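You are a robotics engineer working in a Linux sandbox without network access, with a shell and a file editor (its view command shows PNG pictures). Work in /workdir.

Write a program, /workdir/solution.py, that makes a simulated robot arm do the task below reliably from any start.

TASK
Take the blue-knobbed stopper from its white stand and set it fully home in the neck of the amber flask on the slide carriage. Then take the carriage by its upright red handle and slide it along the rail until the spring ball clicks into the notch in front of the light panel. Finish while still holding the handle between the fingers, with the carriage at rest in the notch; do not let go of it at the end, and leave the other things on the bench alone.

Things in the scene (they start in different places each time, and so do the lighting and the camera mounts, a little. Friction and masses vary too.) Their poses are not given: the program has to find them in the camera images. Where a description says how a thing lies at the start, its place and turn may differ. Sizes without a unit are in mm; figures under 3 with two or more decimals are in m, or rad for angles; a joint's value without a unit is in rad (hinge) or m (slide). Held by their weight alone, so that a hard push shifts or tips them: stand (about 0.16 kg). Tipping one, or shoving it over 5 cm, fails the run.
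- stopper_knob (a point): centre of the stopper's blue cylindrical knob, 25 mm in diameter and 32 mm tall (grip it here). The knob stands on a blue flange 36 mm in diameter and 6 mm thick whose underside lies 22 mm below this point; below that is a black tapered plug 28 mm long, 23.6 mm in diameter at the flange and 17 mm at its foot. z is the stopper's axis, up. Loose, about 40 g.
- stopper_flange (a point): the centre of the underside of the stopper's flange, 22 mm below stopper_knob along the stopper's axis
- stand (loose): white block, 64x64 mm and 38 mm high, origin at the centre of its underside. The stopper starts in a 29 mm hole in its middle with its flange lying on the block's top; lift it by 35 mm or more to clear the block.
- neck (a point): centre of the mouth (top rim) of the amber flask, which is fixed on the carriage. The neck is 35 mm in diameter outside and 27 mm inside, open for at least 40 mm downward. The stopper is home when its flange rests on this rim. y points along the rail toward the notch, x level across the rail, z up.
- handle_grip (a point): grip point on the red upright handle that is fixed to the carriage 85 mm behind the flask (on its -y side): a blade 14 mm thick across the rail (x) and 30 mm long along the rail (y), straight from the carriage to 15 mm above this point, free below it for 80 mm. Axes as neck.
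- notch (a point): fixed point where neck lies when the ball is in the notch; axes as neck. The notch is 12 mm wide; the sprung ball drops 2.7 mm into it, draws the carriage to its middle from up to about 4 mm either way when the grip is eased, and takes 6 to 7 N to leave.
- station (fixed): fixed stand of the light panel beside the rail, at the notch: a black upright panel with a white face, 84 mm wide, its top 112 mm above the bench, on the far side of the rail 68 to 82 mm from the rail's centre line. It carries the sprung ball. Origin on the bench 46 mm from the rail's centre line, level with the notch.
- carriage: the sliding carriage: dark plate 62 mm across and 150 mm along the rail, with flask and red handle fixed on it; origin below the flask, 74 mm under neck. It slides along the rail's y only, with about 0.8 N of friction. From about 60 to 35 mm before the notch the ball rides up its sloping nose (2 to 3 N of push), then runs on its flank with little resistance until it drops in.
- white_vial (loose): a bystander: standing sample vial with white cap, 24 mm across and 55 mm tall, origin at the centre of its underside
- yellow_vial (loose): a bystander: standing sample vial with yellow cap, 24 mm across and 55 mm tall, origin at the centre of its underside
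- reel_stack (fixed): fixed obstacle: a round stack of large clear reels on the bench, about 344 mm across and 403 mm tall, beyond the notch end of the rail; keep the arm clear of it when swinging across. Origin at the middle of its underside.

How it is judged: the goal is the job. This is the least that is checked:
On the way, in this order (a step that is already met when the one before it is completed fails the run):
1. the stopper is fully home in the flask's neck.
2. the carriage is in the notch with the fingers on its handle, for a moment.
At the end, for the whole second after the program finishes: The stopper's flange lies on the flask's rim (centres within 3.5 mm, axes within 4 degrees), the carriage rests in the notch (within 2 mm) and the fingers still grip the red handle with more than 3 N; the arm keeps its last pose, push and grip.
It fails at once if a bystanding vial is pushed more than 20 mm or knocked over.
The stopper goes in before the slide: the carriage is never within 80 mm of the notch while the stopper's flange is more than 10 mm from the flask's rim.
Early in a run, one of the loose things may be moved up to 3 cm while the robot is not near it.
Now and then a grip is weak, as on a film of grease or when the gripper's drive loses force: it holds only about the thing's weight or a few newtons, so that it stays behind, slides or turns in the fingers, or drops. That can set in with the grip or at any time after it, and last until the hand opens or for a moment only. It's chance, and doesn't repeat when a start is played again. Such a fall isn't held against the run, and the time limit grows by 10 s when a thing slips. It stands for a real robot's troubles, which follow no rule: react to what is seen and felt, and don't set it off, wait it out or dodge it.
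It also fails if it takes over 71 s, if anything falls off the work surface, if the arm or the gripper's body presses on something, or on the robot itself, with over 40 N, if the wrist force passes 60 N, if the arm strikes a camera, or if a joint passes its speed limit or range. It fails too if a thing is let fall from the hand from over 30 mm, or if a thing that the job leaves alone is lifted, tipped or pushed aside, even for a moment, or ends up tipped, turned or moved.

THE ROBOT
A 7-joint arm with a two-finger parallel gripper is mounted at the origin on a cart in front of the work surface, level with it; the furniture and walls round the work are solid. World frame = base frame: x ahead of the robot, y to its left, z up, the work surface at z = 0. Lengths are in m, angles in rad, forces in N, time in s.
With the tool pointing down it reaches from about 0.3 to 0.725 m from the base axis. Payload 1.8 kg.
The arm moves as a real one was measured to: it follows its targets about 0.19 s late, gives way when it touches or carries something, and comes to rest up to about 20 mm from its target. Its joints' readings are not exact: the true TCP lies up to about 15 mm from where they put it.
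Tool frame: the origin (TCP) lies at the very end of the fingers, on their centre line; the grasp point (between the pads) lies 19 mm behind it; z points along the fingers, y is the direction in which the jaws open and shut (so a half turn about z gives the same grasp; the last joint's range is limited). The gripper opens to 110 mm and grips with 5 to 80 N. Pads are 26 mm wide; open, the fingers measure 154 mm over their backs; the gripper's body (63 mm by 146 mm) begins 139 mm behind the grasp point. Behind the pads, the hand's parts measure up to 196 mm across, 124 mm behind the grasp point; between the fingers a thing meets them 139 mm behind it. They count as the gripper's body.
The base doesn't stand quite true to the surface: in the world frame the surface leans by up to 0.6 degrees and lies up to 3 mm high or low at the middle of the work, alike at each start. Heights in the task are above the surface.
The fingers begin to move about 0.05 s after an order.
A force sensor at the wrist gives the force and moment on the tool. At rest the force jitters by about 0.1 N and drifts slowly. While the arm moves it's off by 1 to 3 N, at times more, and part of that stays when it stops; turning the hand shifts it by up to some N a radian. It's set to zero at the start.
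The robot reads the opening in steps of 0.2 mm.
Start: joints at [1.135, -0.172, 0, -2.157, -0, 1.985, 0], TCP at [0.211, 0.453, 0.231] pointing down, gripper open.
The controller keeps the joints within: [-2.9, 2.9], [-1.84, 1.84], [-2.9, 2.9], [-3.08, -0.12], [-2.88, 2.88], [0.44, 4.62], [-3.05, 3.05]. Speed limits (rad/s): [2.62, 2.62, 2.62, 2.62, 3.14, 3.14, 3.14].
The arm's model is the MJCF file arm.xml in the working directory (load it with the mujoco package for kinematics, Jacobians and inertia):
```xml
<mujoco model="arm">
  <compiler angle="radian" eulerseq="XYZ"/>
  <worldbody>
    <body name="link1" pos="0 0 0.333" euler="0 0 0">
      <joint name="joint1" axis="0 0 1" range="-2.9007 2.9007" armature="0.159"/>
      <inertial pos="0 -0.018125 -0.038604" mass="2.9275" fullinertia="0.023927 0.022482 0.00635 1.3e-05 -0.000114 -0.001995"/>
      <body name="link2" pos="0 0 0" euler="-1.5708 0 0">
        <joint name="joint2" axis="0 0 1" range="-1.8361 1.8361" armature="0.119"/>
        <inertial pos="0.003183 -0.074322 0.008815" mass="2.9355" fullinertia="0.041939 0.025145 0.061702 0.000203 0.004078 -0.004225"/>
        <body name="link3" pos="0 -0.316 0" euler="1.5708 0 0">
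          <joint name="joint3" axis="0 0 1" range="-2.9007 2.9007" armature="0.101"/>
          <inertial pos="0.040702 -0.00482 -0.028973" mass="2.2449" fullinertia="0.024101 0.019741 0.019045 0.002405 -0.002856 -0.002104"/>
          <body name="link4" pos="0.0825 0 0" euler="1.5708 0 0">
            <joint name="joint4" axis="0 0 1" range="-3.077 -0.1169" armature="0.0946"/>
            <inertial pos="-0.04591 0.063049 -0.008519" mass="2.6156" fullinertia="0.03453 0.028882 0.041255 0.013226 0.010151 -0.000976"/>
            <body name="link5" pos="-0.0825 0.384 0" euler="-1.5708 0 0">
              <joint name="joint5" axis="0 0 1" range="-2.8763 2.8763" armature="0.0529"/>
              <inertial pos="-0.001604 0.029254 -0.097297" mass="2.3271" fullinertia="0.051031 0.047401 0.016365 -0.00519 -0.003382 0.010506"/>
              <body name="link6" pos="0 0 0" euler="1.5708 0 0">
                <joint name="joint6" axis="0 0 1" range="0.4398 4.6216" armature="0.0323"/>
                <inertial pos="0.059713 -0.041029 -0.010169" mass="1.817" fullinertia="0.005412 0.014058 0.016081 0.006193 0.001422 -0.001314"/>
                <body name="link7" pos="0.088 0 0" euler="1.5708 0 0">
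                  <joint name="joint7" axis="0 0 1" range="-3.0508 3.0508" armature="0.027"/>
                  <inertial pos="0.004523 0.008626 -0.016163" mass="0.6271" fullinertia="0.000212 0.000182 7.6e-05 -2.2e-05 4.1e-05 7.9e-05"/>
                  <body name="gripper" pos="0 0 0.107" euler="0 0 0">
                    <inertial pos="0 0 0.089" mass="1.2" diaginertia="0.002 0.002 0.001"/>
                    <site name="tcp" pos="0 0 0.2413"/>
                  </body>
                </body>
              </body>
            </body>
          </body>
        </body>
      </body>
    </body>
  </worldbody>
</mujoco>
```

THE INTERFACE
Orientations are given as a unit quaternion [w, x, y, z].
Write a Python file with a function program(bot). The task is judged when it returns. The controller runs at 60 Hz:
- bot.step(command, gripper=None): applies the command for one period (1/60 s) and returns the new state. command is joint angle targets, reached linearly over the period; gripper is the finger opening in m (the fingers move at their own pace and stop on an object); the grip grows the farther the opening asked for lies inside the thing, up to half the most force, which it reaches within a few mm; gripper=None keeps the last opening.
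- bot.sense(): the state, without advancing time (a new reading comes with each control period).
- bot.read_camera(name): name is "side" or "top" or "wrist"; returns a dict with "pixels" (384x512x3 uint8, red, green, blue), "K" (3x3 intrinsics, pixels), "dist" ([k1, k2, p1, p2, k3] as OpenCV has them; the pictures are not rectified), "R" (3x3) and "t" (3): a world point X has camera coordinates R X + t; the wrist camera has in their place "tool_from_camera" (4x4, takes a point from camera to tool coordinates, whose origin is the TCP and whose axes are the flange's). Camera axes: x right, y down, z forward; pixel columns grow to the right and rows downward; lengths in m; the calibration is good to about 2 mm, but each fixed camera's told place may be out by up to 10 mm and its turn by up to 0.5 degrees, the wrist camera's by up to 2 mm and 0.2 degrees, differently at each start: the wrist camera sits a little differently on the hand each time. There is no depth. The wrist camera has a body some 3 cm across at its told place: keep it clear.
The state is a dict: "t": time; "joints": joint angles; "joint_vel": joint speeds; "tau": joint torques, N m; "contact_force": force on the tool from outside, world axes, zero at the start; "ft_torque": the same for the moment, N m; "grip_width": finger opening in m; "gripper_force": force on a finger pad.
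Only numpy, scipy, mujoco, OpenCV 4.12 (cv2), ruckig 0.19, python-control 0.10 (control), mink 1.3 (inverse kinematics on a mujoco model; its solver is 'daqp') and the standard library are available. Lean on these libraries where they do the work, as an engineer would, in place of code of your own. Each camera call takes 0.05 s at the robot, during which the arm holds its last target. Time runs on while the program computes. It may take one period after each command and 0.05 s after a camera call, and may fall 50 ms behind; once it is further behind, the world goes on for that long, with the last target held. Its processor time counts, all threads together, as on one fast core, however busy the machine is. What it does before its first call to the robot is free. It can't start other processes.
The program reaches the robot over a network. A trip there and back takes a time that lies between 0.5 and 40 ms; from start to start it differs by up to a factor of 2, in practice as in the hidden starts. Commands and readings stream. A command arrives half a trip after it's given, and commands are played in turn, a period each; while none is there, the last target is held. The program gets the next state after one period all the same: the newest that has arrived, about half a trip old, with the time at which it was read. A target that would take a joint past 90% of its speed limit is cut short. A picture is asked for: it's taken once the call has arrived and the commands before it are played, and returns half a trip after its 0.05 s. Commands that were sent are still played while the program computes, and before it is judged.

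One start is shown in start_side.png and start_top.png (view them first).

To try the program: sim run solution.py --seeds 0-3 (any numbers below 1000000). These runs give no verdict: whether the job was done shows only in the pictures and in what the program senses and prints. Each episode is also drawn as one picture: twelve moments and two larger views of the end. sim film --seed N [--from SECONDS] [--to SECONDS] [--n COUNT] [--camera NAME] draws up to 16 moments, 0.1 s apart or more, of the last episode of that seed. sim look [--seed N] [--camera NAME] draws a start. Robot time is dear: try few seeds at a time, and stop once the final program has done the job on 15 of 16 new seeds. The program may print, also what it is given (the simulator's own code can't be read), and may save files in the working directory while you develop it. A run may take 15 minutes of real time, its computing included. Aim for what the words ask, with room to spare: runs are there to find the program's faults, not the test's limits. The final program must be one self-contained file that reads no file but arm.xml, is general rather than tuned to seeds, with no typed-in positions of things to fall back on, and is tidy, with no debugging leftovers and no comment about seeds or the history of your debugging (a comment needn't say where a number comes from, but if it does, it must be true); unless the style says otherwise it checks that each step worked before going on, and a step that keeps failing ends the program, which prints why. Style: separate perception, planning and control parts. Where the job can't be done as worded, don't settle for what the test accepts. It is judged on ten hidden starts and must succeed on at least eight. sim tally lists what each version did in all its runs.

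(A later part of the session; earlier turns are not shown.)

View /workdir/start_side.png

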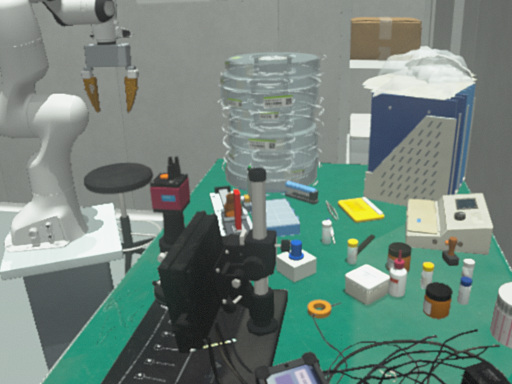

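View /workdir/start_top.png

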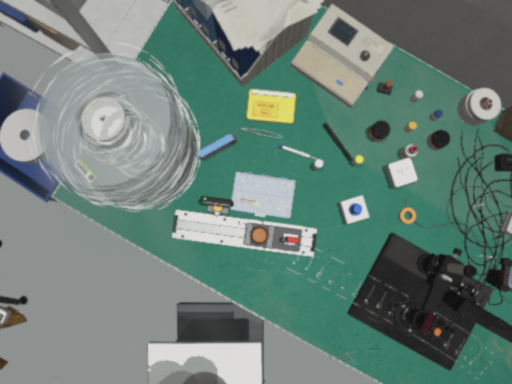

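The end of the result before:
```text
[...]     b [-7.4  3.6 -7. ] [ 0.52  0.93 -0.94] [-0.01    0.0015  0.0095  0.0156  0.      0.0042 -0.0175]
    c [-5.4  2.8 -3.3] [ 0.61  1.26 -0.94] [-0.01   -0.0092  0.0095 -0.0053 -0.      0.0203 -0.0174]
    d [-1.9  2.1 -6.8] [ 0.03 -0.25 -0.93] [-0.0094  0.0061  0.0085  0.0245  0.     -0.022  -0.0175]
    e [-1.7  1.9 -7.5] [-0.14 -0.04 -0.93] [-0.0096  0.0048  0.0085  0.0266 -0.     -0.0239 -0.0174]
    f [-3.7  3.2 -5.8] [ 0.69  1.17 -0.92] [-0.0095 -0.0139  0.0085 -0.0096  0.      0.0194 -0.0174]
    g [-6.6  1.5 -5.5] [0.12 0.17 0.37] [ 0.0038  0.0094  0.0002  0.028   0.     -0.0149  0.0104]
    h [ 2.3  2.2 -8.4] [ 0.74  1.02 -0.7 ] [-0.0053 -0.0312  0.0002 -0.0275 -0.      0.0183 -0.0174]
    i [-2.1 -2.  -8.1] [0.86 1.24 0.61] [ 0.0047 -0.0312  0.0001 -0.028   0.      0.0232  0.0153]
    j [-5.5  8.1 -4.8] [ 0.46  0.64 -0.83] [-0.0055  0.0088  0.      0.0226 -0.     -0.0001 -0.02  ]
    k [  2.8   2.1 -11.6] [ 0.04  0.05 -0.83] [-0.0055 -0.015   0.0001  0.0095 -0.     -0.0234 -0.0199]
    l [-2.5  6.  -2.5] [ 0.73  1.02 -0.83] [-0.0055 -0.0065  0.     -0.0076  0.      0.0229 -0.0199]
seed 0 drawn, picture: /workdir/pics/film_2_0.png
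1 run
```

```bash
cd /workdir; python -c "import matplotlib" ; cat > dev/v1.py <<'E'
import pickle,cv2,numpy as np
log,pics=pickle.load(open('dev/p1.pkl','rb'))
ims=[p[1]['pixels'][:,:,::-1] for p in pics]
sel=[0,1,2,3,4,5,9,10]
cv2.imwrite('dev/m.png',np.vstack([np.hstack([cv2.resize(ims[k],None,fx=1.5,fy=1.5,interpolation=cv2.INTER_CUBIC) for k in sel[2*i:2*i+2]]) for i in range(4)]))
E
python dev/v1.py
```

View /workdir/dev/m.png

View /workdir/pics/film_2_0.png

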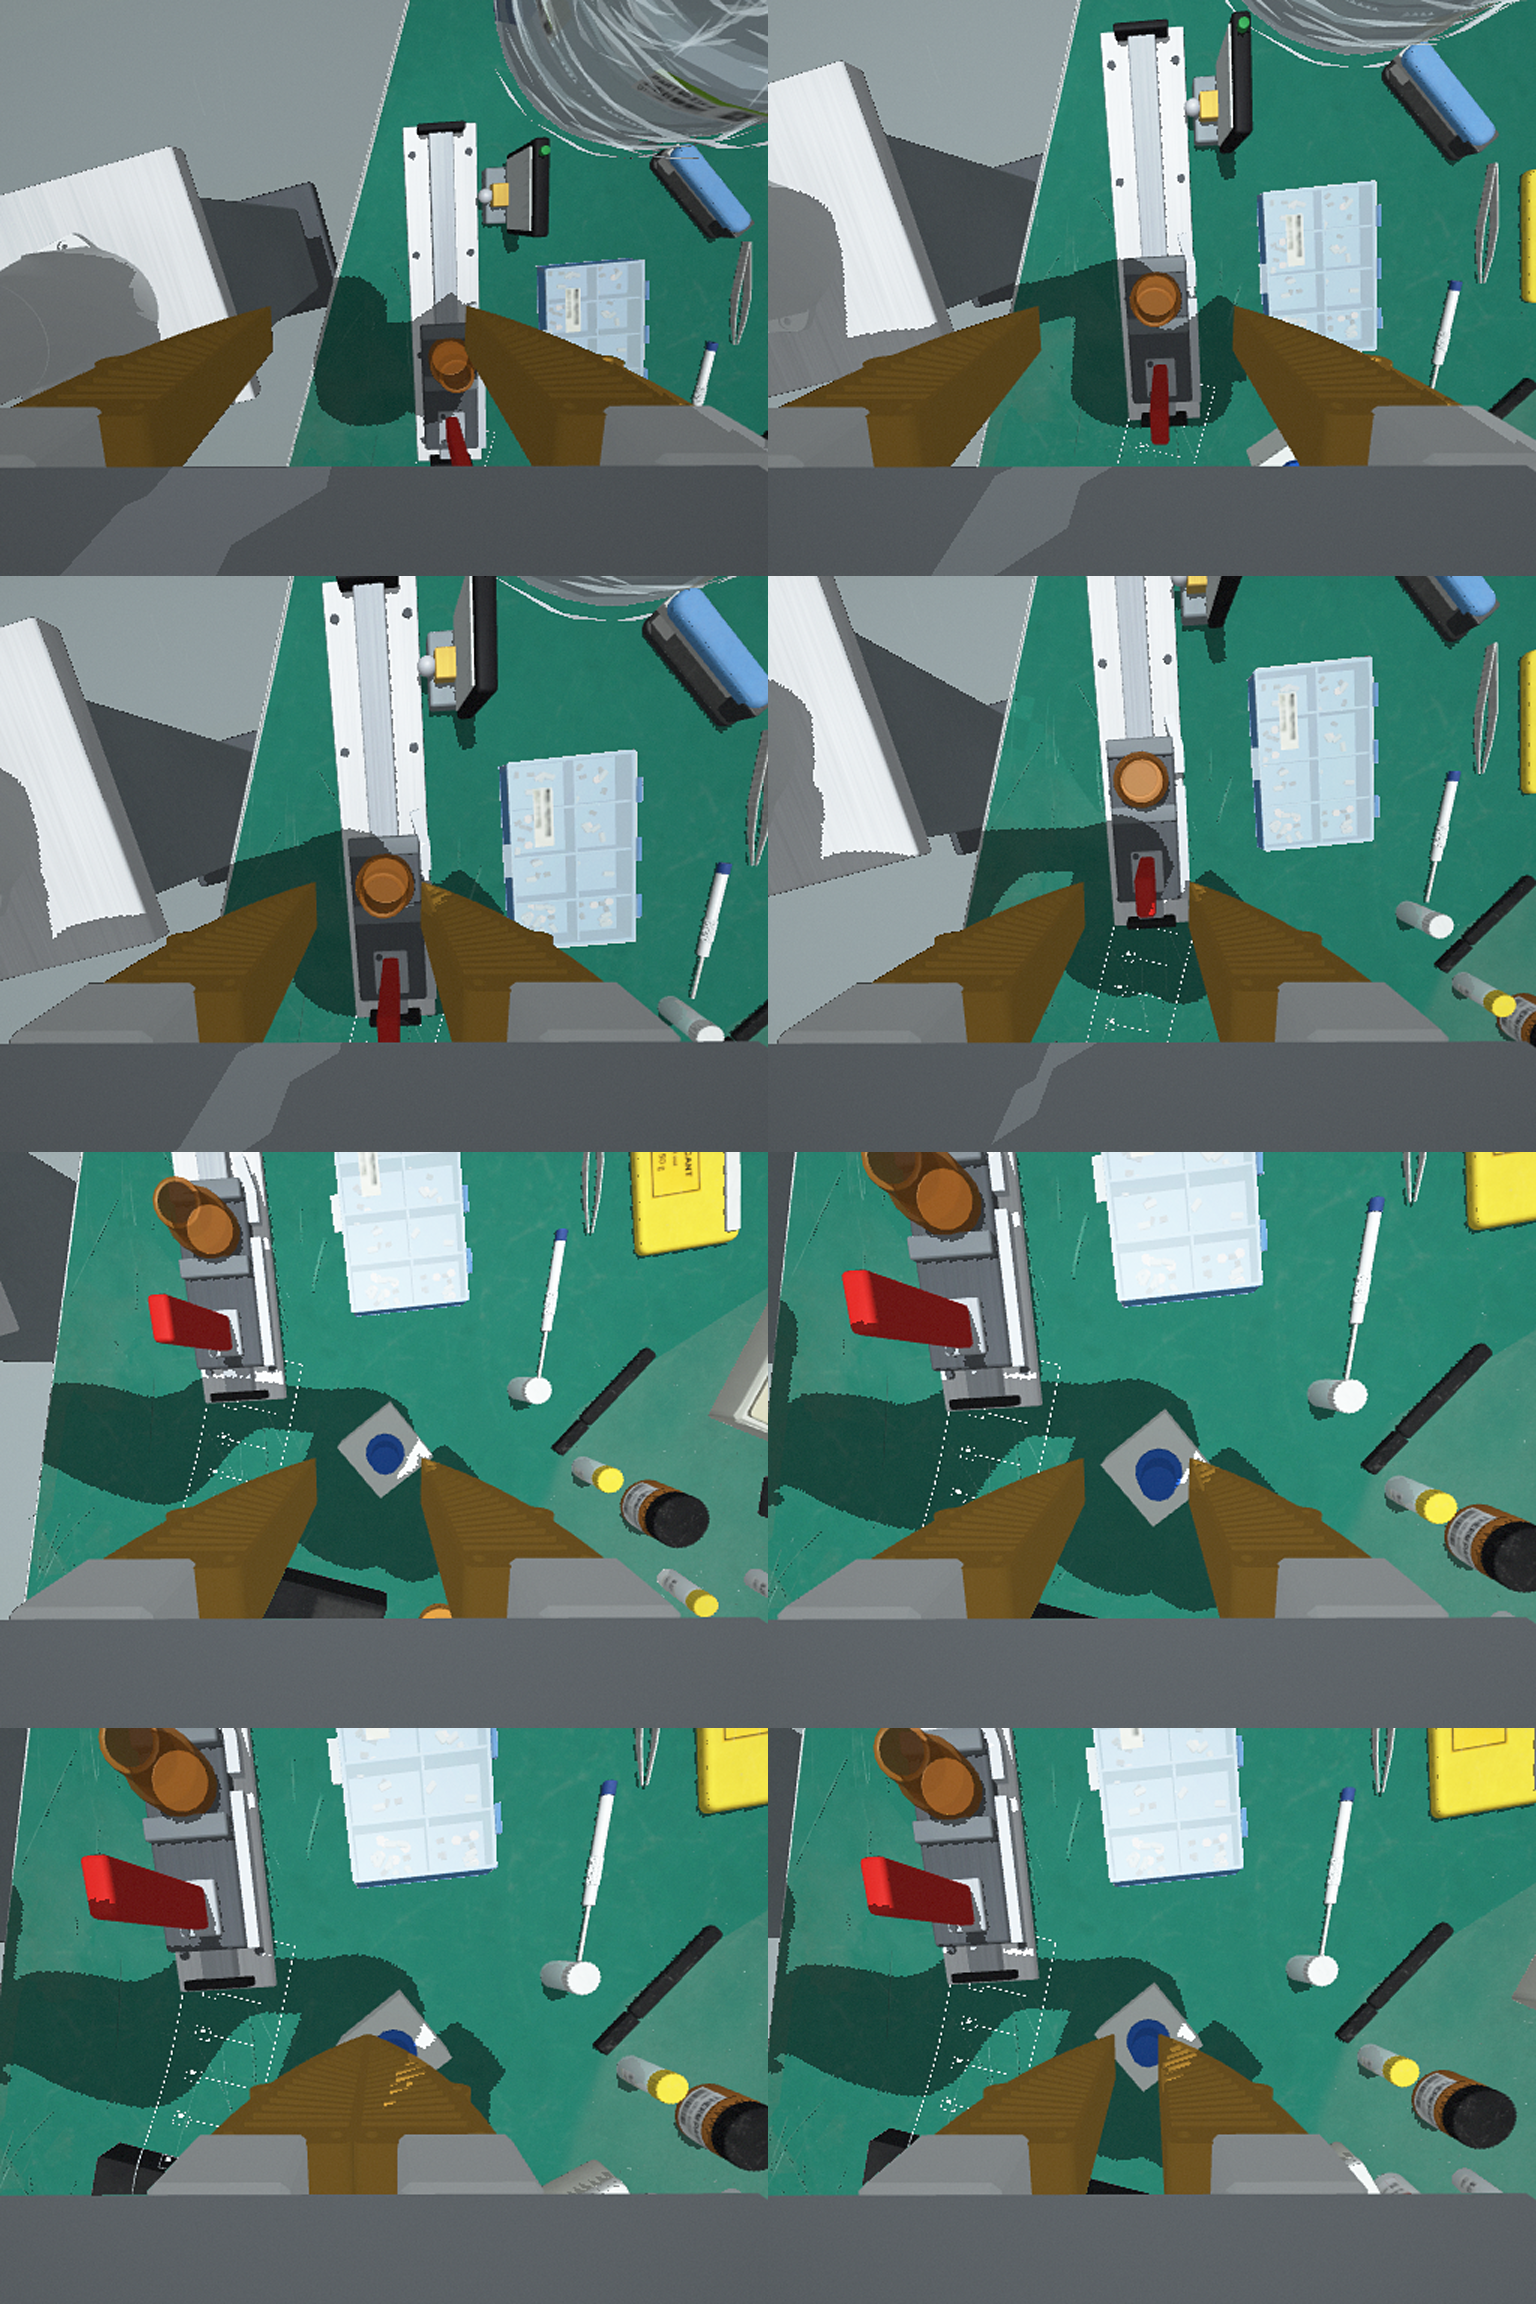

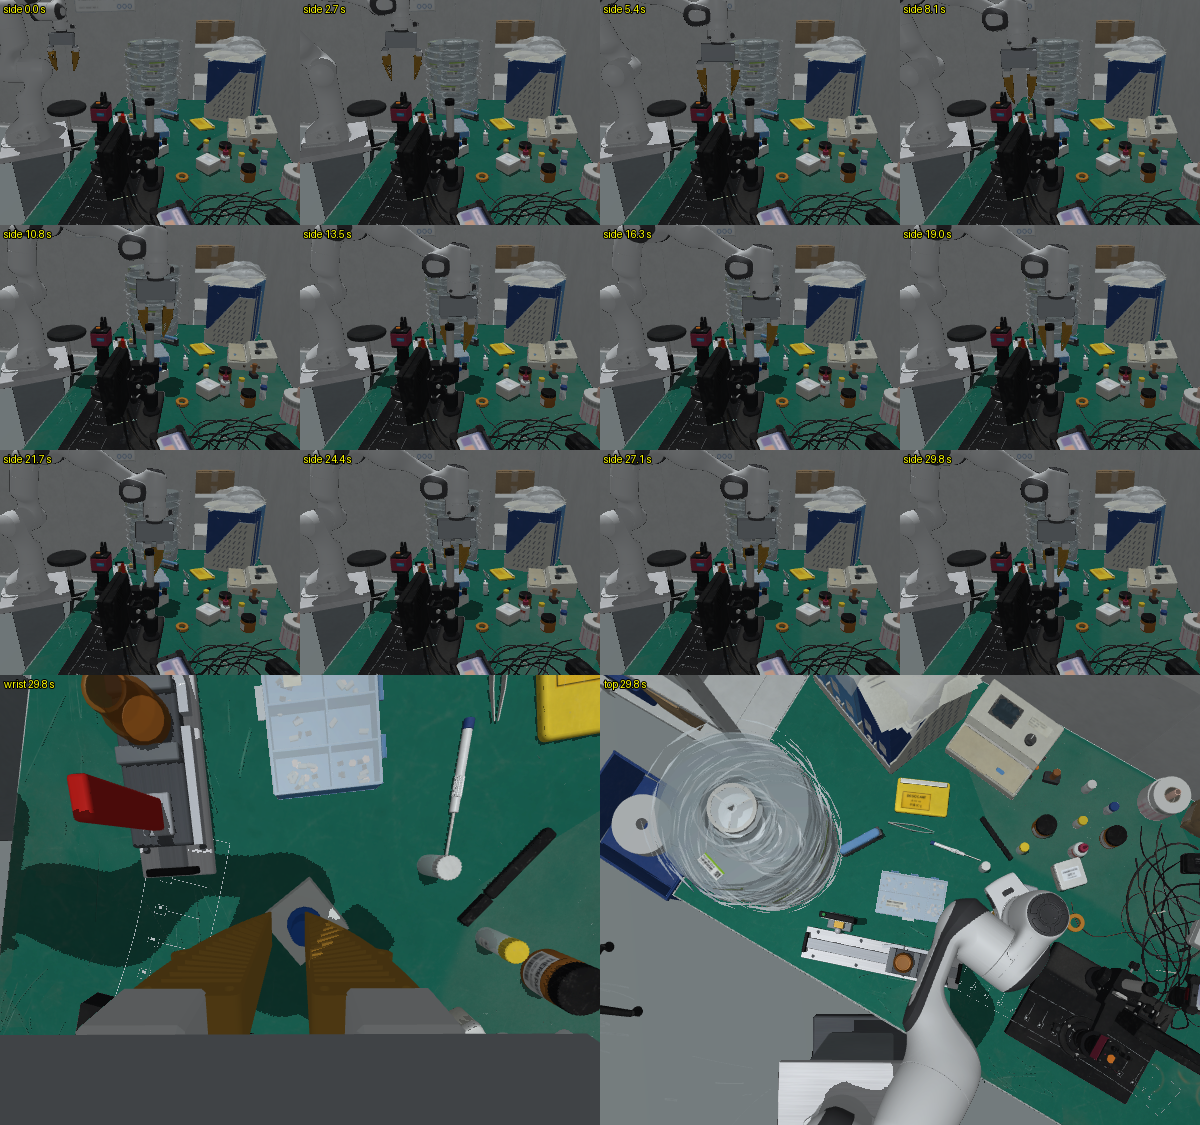

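```bash
cd /workdir; cat > dev/v2.py <<'E'
import pickle,numpy as np,matplotlib.pyplot as plt,sys,mujoco
log,pics=pickle.load(open('dev/p1.pkl','rb'))
t=np.array([s['t'] for q,s in log]);qc=np.array([q for q,s in log]);q=np.array([s['joints'] for q,s in log]);v=np.array([s['joint_vel'] for q,s in log]);tau=np.array([s['tau'] for q,s in log]);F=np.array([s['contact_force'] for q,s in log])
m=mujoco.MjModel.from_xml_path('arm.xml');D=mujoco.MjData(m)
G=[]
for a in q:
    D.qpos[:]=a;mujoco.mj_forward(m,D);G.append(D.qfrc_bias.copy())
G=np.array(G)
f,ax=plt.subplots(8,3,figsize=(20,20))
k=t>12
for j in range(7):
    ax[j,0].plot(t[k],qc[k,j],t[k],q[k,j]);ax[j,1].plot(t,np.clip(qc[:,j]-q[:,j],-.06,.06));ax[j,2].plot(t,tau[:,j]-G[:,j])
ax[7,0].plot(t,F);ax[7,1].plot(t,[s['grip_width'] for q,s in log]);ax[7,2].plot(t,[s['gripper_force'] for q,s in log])
plt.tight_layout();plt.savefig('dev/m.png',dpi=80)
E
python dev/v2.py
```

View /workdir/dev/m.png

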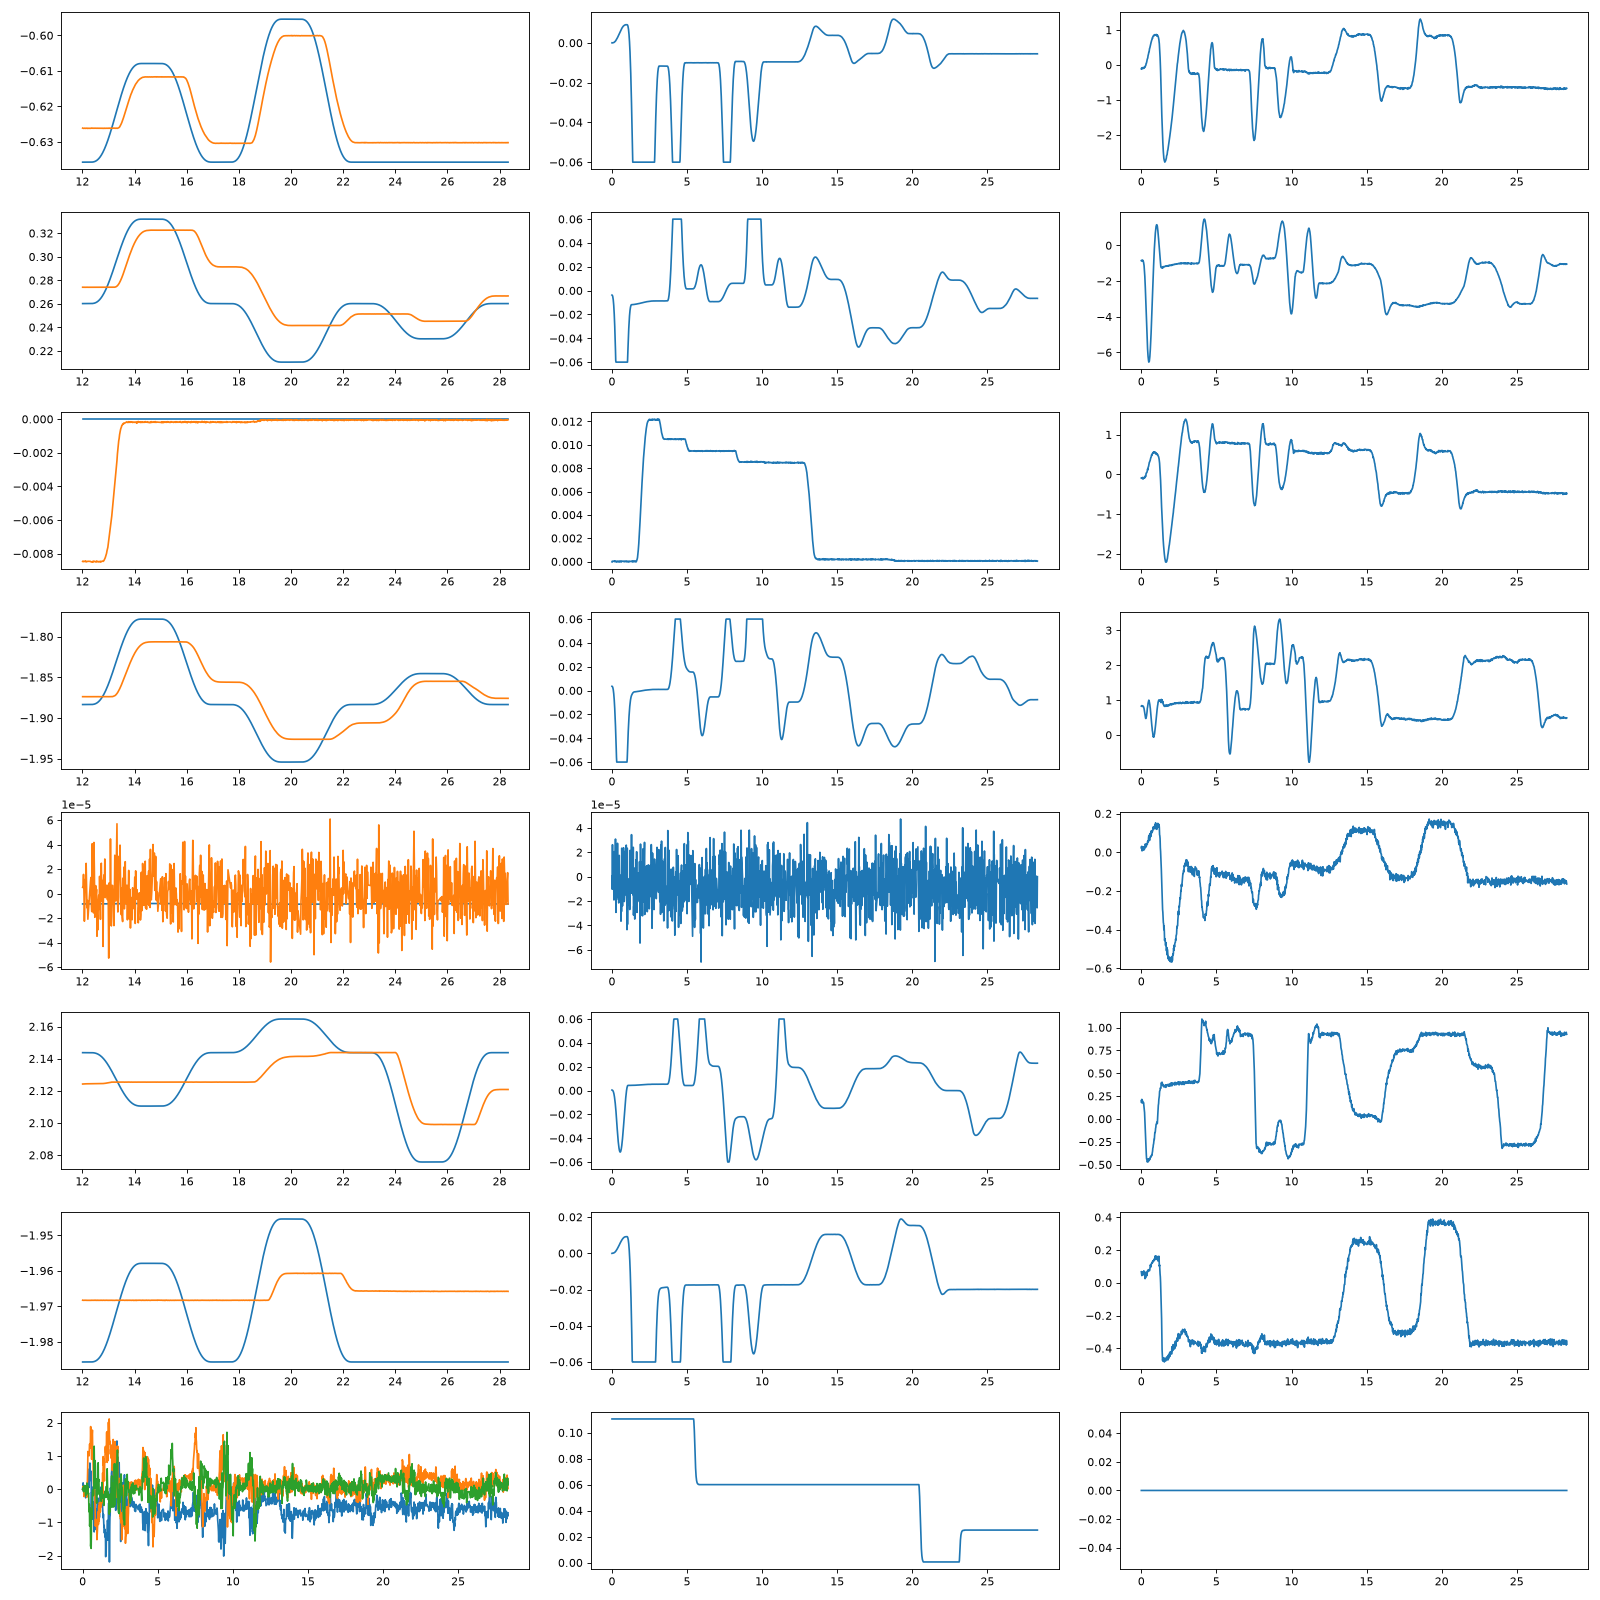

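```bash
cd /workdir; cat > dev/id.py <<'E'
import pickle,numpy as np,matplotlib.pyplot as plt,sys,mujoco
from scipy.signal import savgol_filter as sg
np.set_printoptions(precision=3,suppress=True,linewidth=150)
log,pics=pickle.load(open('dev/p1.pkl','rb'))
t=np.array([s['t'] for q,s in log]);qc=np.array([q for q,s in log]);q=np.array([s['joints'] for q,s in log]);v=np.array([s['joint_vel'] for q,s in log]);tau=np.array([s['tau'] for q,s in log])
print(np.unique(np.round(np.diff(t),3),return_counts=True))
m=mujoco.MjModel.from_xml_path('arm.xml');D=mujoco.MjData(m)
G=[];Js=[];Ms=[]
for a,b in zip(q,v):
    D.qpos[:]=a;D.qvel[:]=b;mujoco.mj_forward(m,D);G.append(D.qfrc_bias.copy());J=np.zeros((6,7));mujoco.mj_jacBody(m,D,J[:3],J[3:],m.body('gripper').id);Js.append(J)
    M=np.zeros((7,7))
    for j in range(7): mujoco.mj_mulM(m,D,M[j],np.eye(7)[j])
    Ms.append(M)
G=np.array(G);Js=np.array(Js);Ms=np.array(Ms)
y=tau-G;n=len(t);ii=np.arange(n)
for dl in [0,1,1.5,2,2.5,3,4,5]:
    e=np.array([np.interp(ii-dl,ii,qc[:,j]) for j in range(7)]).T-q
    A=[]
    for x in (e,-v):
        for j in range(7):
            c=np.zeros((n,7));c[:,j]=x[:,j];A.append(c)
        for sl in (slice(0,3),slice(3,6)):
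            A.append(np.einsum('nij,nik,nk->nj',Js[:,sl],Js[:,sl],x))
    for j in range(7):
        c=np.zeros((n,7));c[:,j]=1;A.append(c)
    for j in (1,3):
        c=np.zeros((n,7));c[:,j]=G[:,j]-G[:,j].mean();A.append(c)
    A=np.stack([a.ravel() for a in A],1);x=np.linalg.lstsq(A,y.ravel(),rcond=None)[0];r=(y.ravel()-A@x).reshape(n,7)
    print(dl,r.std(0),'\n',x[:9],x[9:18],x[18:])
acc=sg(v,9,2,deriv=1,delta=1/60,axis=0)
fr=y-np.einsum('nij,nj->ni',Ms,acc)
f,ax=plt.subplots(4,2,figsize=(16,14))
for j in range(7): ax.flat[j].plot(np.clip(v[:,j],-.5,.5),fr[:,j],'.-',lw=.3,ms=2);ax.flat[j].grid()
plt.tight_layout();plt.savefig('dev/m.png',dpi=80)
E
python dev/id.py
```

View /workdir/dev/m.png

```text
(array([0.017, 0.1  , 0.108]), array([1632,    8,    3]))
0 [0.25  0.392 0.185 0.333 0.073 0.17  0.138] 
 [ 11.828  20.127  74.552  15.201 161.951  23.647   9.765 235.835   4.617] [ 3.241  5.361 25.948  4.42  -0.34   3.581  2.198 34.435 -0.328] [ 0.023 -0.721  0.076  0.547 -0.021  0.164 -0.042  0.018  0.218]
1 [0.216 0.344 0.16  0.29  0.066 0.146 0.119] 
 [ 14.859  21.544  72.17   16.971 144.71   24.514  10.777 261.116   5.48 ] [ 3.612  5.68  23.066  4.875 -0.752  3.602  2.246 36.273 -0.004] [ 0.041 -0.606  0.083  0.458 -0.017  0.137 -0.024  0.015  0.198]
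1.5 [0.199 0.318 0.146 0.266 0.061 0.133 0.109] 
 [ 16.651  22.297  70.9    17.881 135.512  24.868  11.208 274.181   6.009] [ 3.813  5.842 21.482  5.084 -0.924  3.579  2.243 36.969  0.169] [ 0.051 -0.546  0.086  0.412 -0.015  0.123 -0.015  0.014  0.188]
2 [0.179 0.291 0.132 0.241 0.057 0.12  0.098] 
 [ 18.765  23.082  69.519  18.824 125.34   25.165  11.59  287.854   6.629] [ 4.042  6.012 19.652  5.29  -1.08   3.539  2.224 37.601  0.357] [ 0.061 -0.482  0.088  0.362 -0.012  0.107 -0.005  0.012  0.177]
2.5 [0.16  0.263 0.118 0.216 0.051 0.107 0.087] 
 [ 21.016  23.89   68.125  19.746 115.163  25.391  11.872 301.384   7.308] [ 4.262  6.175 17.826  5.466 -1.201  3.471  2.18  37.965  0.547] [ 0.072 -0.418  0.09   0.312 -0.009  0.09   0.004  0.011  0.167]
3 [0.139 0.234 0.104 0.189 0.046 0.093 0.075] 
 [ 23.618  24.724  66.624  20.681 104.015  25.544  12.065 315.358   8.09 ] [ 4.502  6.343 15.752  5.629 -1.301  3.385  2.116 38.218  0.75 ] [ 0.083 -0.35   0.092  0.259 -0.005  0.072  0.012  0.01   0.158]
4 [0.099 0.176 0.078 0.138 0.034 0.067 0.051] 
 [ 29.321  26.424  63.549  22.436  81.15   25.614  12.077 342.68    9.862] [ 4.934  6.654 11.475  5.856 -1.403  3.137  1.919 37.93   1.162] [ 0.106 -0.215  0.092  0.153  0.003  0.035  0.028  0.007  0.14 ]
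5 [0.07  0.126 0.063 0.099 0.022 0.044 0.028] 
 [ 35.507  28.102  60.414  23.964  57.542  25.371  11.571 368.623  11.891] [ 5.247  6.915  6.986  5.936 -1.391  2.805  1.643 36.563  1.573] [ 0.128 -0.081  0.09   0.049  0.013 -0.005  0.041  0.005  0.126]
```

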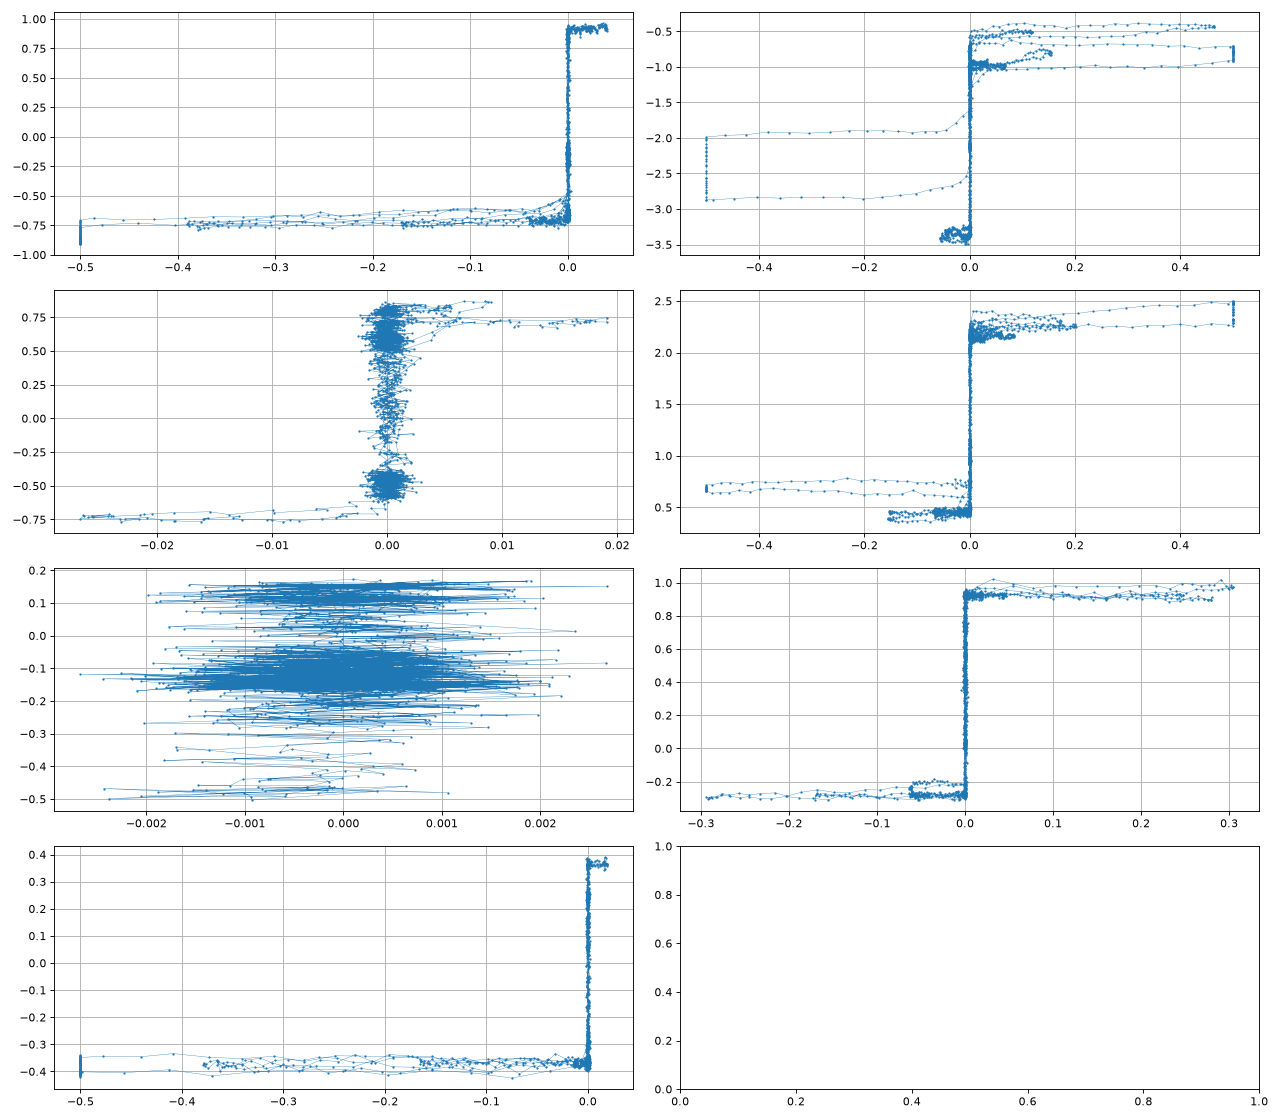

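```bash
cd /workdir; sed -i 's/for dl in \[0,1,1.5,2,2.5,3,4,5\]:/for dl,lp in [(5.5,0),(6,0),(6.5,0),(7,0),(5,1),(4,2),(3,3),(2,4)]:/; s/^    e=np.array(\[np.interp(ii-dl,ii,qc\[:,j\]) for j in range(7)\]).T-q/    from scipy.signal import lfilter; al=1\/(1+lp); qf=lfilter([al],[1,al-1],qc-qc[0],axis=0)+qc[0]; e=np.array([np.interp(ii-dl,ii,qf[:,j]) for j in range(7)]).T-q/; s/print(dl,/print(dl,lp,/' dev/id.py; python dev/id.py
```

```text
(array([0.017, 0.1  , 0.108]), array([1632,    8,    3]))
5.5 0 [0.069 0.112 0.064 0.093 0.017 0.037 0.019] 
 [ 38.491  28.896  58.918  24.59   46.161  25.152  11.145 380.444  12.94 ] [ 5.316  7.011  4.827  5.908 -1.353  2.612  1.486 35.392  1.765] [ 0.137 -0.018  0.088  0.     0.018 -0.025  0.045  0.003  0.121]
6 0 [0.08  0.111 0.07  0.099 0.015 0.035 0.012] 
 [ 41.501  29.657  57.421  25.142  34.463  24.861  10.601 391.786  14.045] [ 5.339  7.092  2.504  5.845 -1.3    2.406  1.32  33.996  1.954] [ 0.146  0.044  0.085 -0.048  0.023 -0.044  0.049  0.002  0.116]
6.5 0 [0.099 0.125 0.081 0.116 0.016 0.039 0.012] 
 [ 44.076  30.349  56.09   25.556  23.942  24.546  10.008 401.685  15.084] [ 5.266  7.132  0.449  5.728 -1.245  2.189  1.154 32.212  2.12 ] [ 0.152  0.099  0.082 -0.09   0.028 -0.062  0.052  0.002  0.113]
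7 0 [0.125 0.151 0.095 0.14  0.021 0.046 0.018] 
 [ 46.445  30.981  54.838  25.873  13.586  24.184   9.345 410.696  16.125] [ 5.13   7.15  -1.72   5.576 -1.187  1.965  0.989 30.192  2.275] [ 0.157  0.15   0.077 -0.13   0.033 -0.08   0.055  0.001  0.111]
5 1 [0.076 0.111 0.068 0.097 0.015 0.035 0.013] 
 [ 40.785  29.612  57.681  25.037  36.951  24.938  10.704 390.089  13.835] [ 5.258  7.051  3.294  5.807 -1.327  2.403  1.33  33.68   1.921] [ 0.144  0.034  0.086 -0.04   0.022 -0.041  0.049  0.003  0.117]
4 2 [0.071 0.111 0.065 0.095 0.015 0.035 0.016] 
 [ 39.323  29.522  58.198  24.825  41.751  25.092  10.91  386.363  13.394] [ 5.095  6.97   4.793  5.734 -1.397  2.398  1.349 33.041  1.855] [ 0.14   0.014  0.089 -0.023  0.02  -0.033  0.047  0.003  0.119]
3 3 [0.069 0.115 0.063 0.095 0.018 0.037 0.022] 
 [ 37.121  29.393  58.947  24.509  48.534  25.314  11.197 380.372  12.721] [ 4.85   6.853  6.888  5.626 -1.522  2.393  1.376 32.084  1.761] [ 0.133 -0.018  0.092  0.003  0.017 -0.022  0.044  0.003  0.121]
2 4 [0.076 0.123 0.066 0.099 0.022 0.042 0.03 ] 
 [ 34.257  29.231  59.88   24.094  56.847  25.584  11.519 372.051  11.838] [ 4.533  6.705  9.454  5.486 -1.698  2.386  1.403 30.834  1.643] [ 0.123 -0.061  0.095  0.039  0.012 -0.006  0.04   0.004  0.123]
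```

```bash
cd /workdir; cat > dev/v1.py <<'E'
import pickle,cv2,numpy as np
log,pics=pickle.load(open('dev/p1.pkl','rb'))
ims=[p[1]['pixels'][:,:,::-1] for p in pics]
def cr(k,u,v,r=50): 
    im=cv2.copyMakeBorder(ims[k],r,r,r,r,cv2.BORDER_CONSTANT)
    return cv2.resize(im[v:v+2*r,u:u+2*r],(500,500),interpolation=cv2.INTER_CUBIC)
T=[cr(0,300,250),cr(1,258,200),cr(2,256,205),cr(3,248,140),cr(4,130,50),cr(5,110,40),cr(1,295,65),cr(2,300,55),cr(3,252,205),cr(4,130,115),cr(5,260,210),cr(1,260,270)]
cv2.imwrite('dev/m.png',np.vstack([np.hstack(T[3*i:3*i+3]) for i in range(4)]))
E
python dev/v1.py
```

View /workdir/dev/m.png

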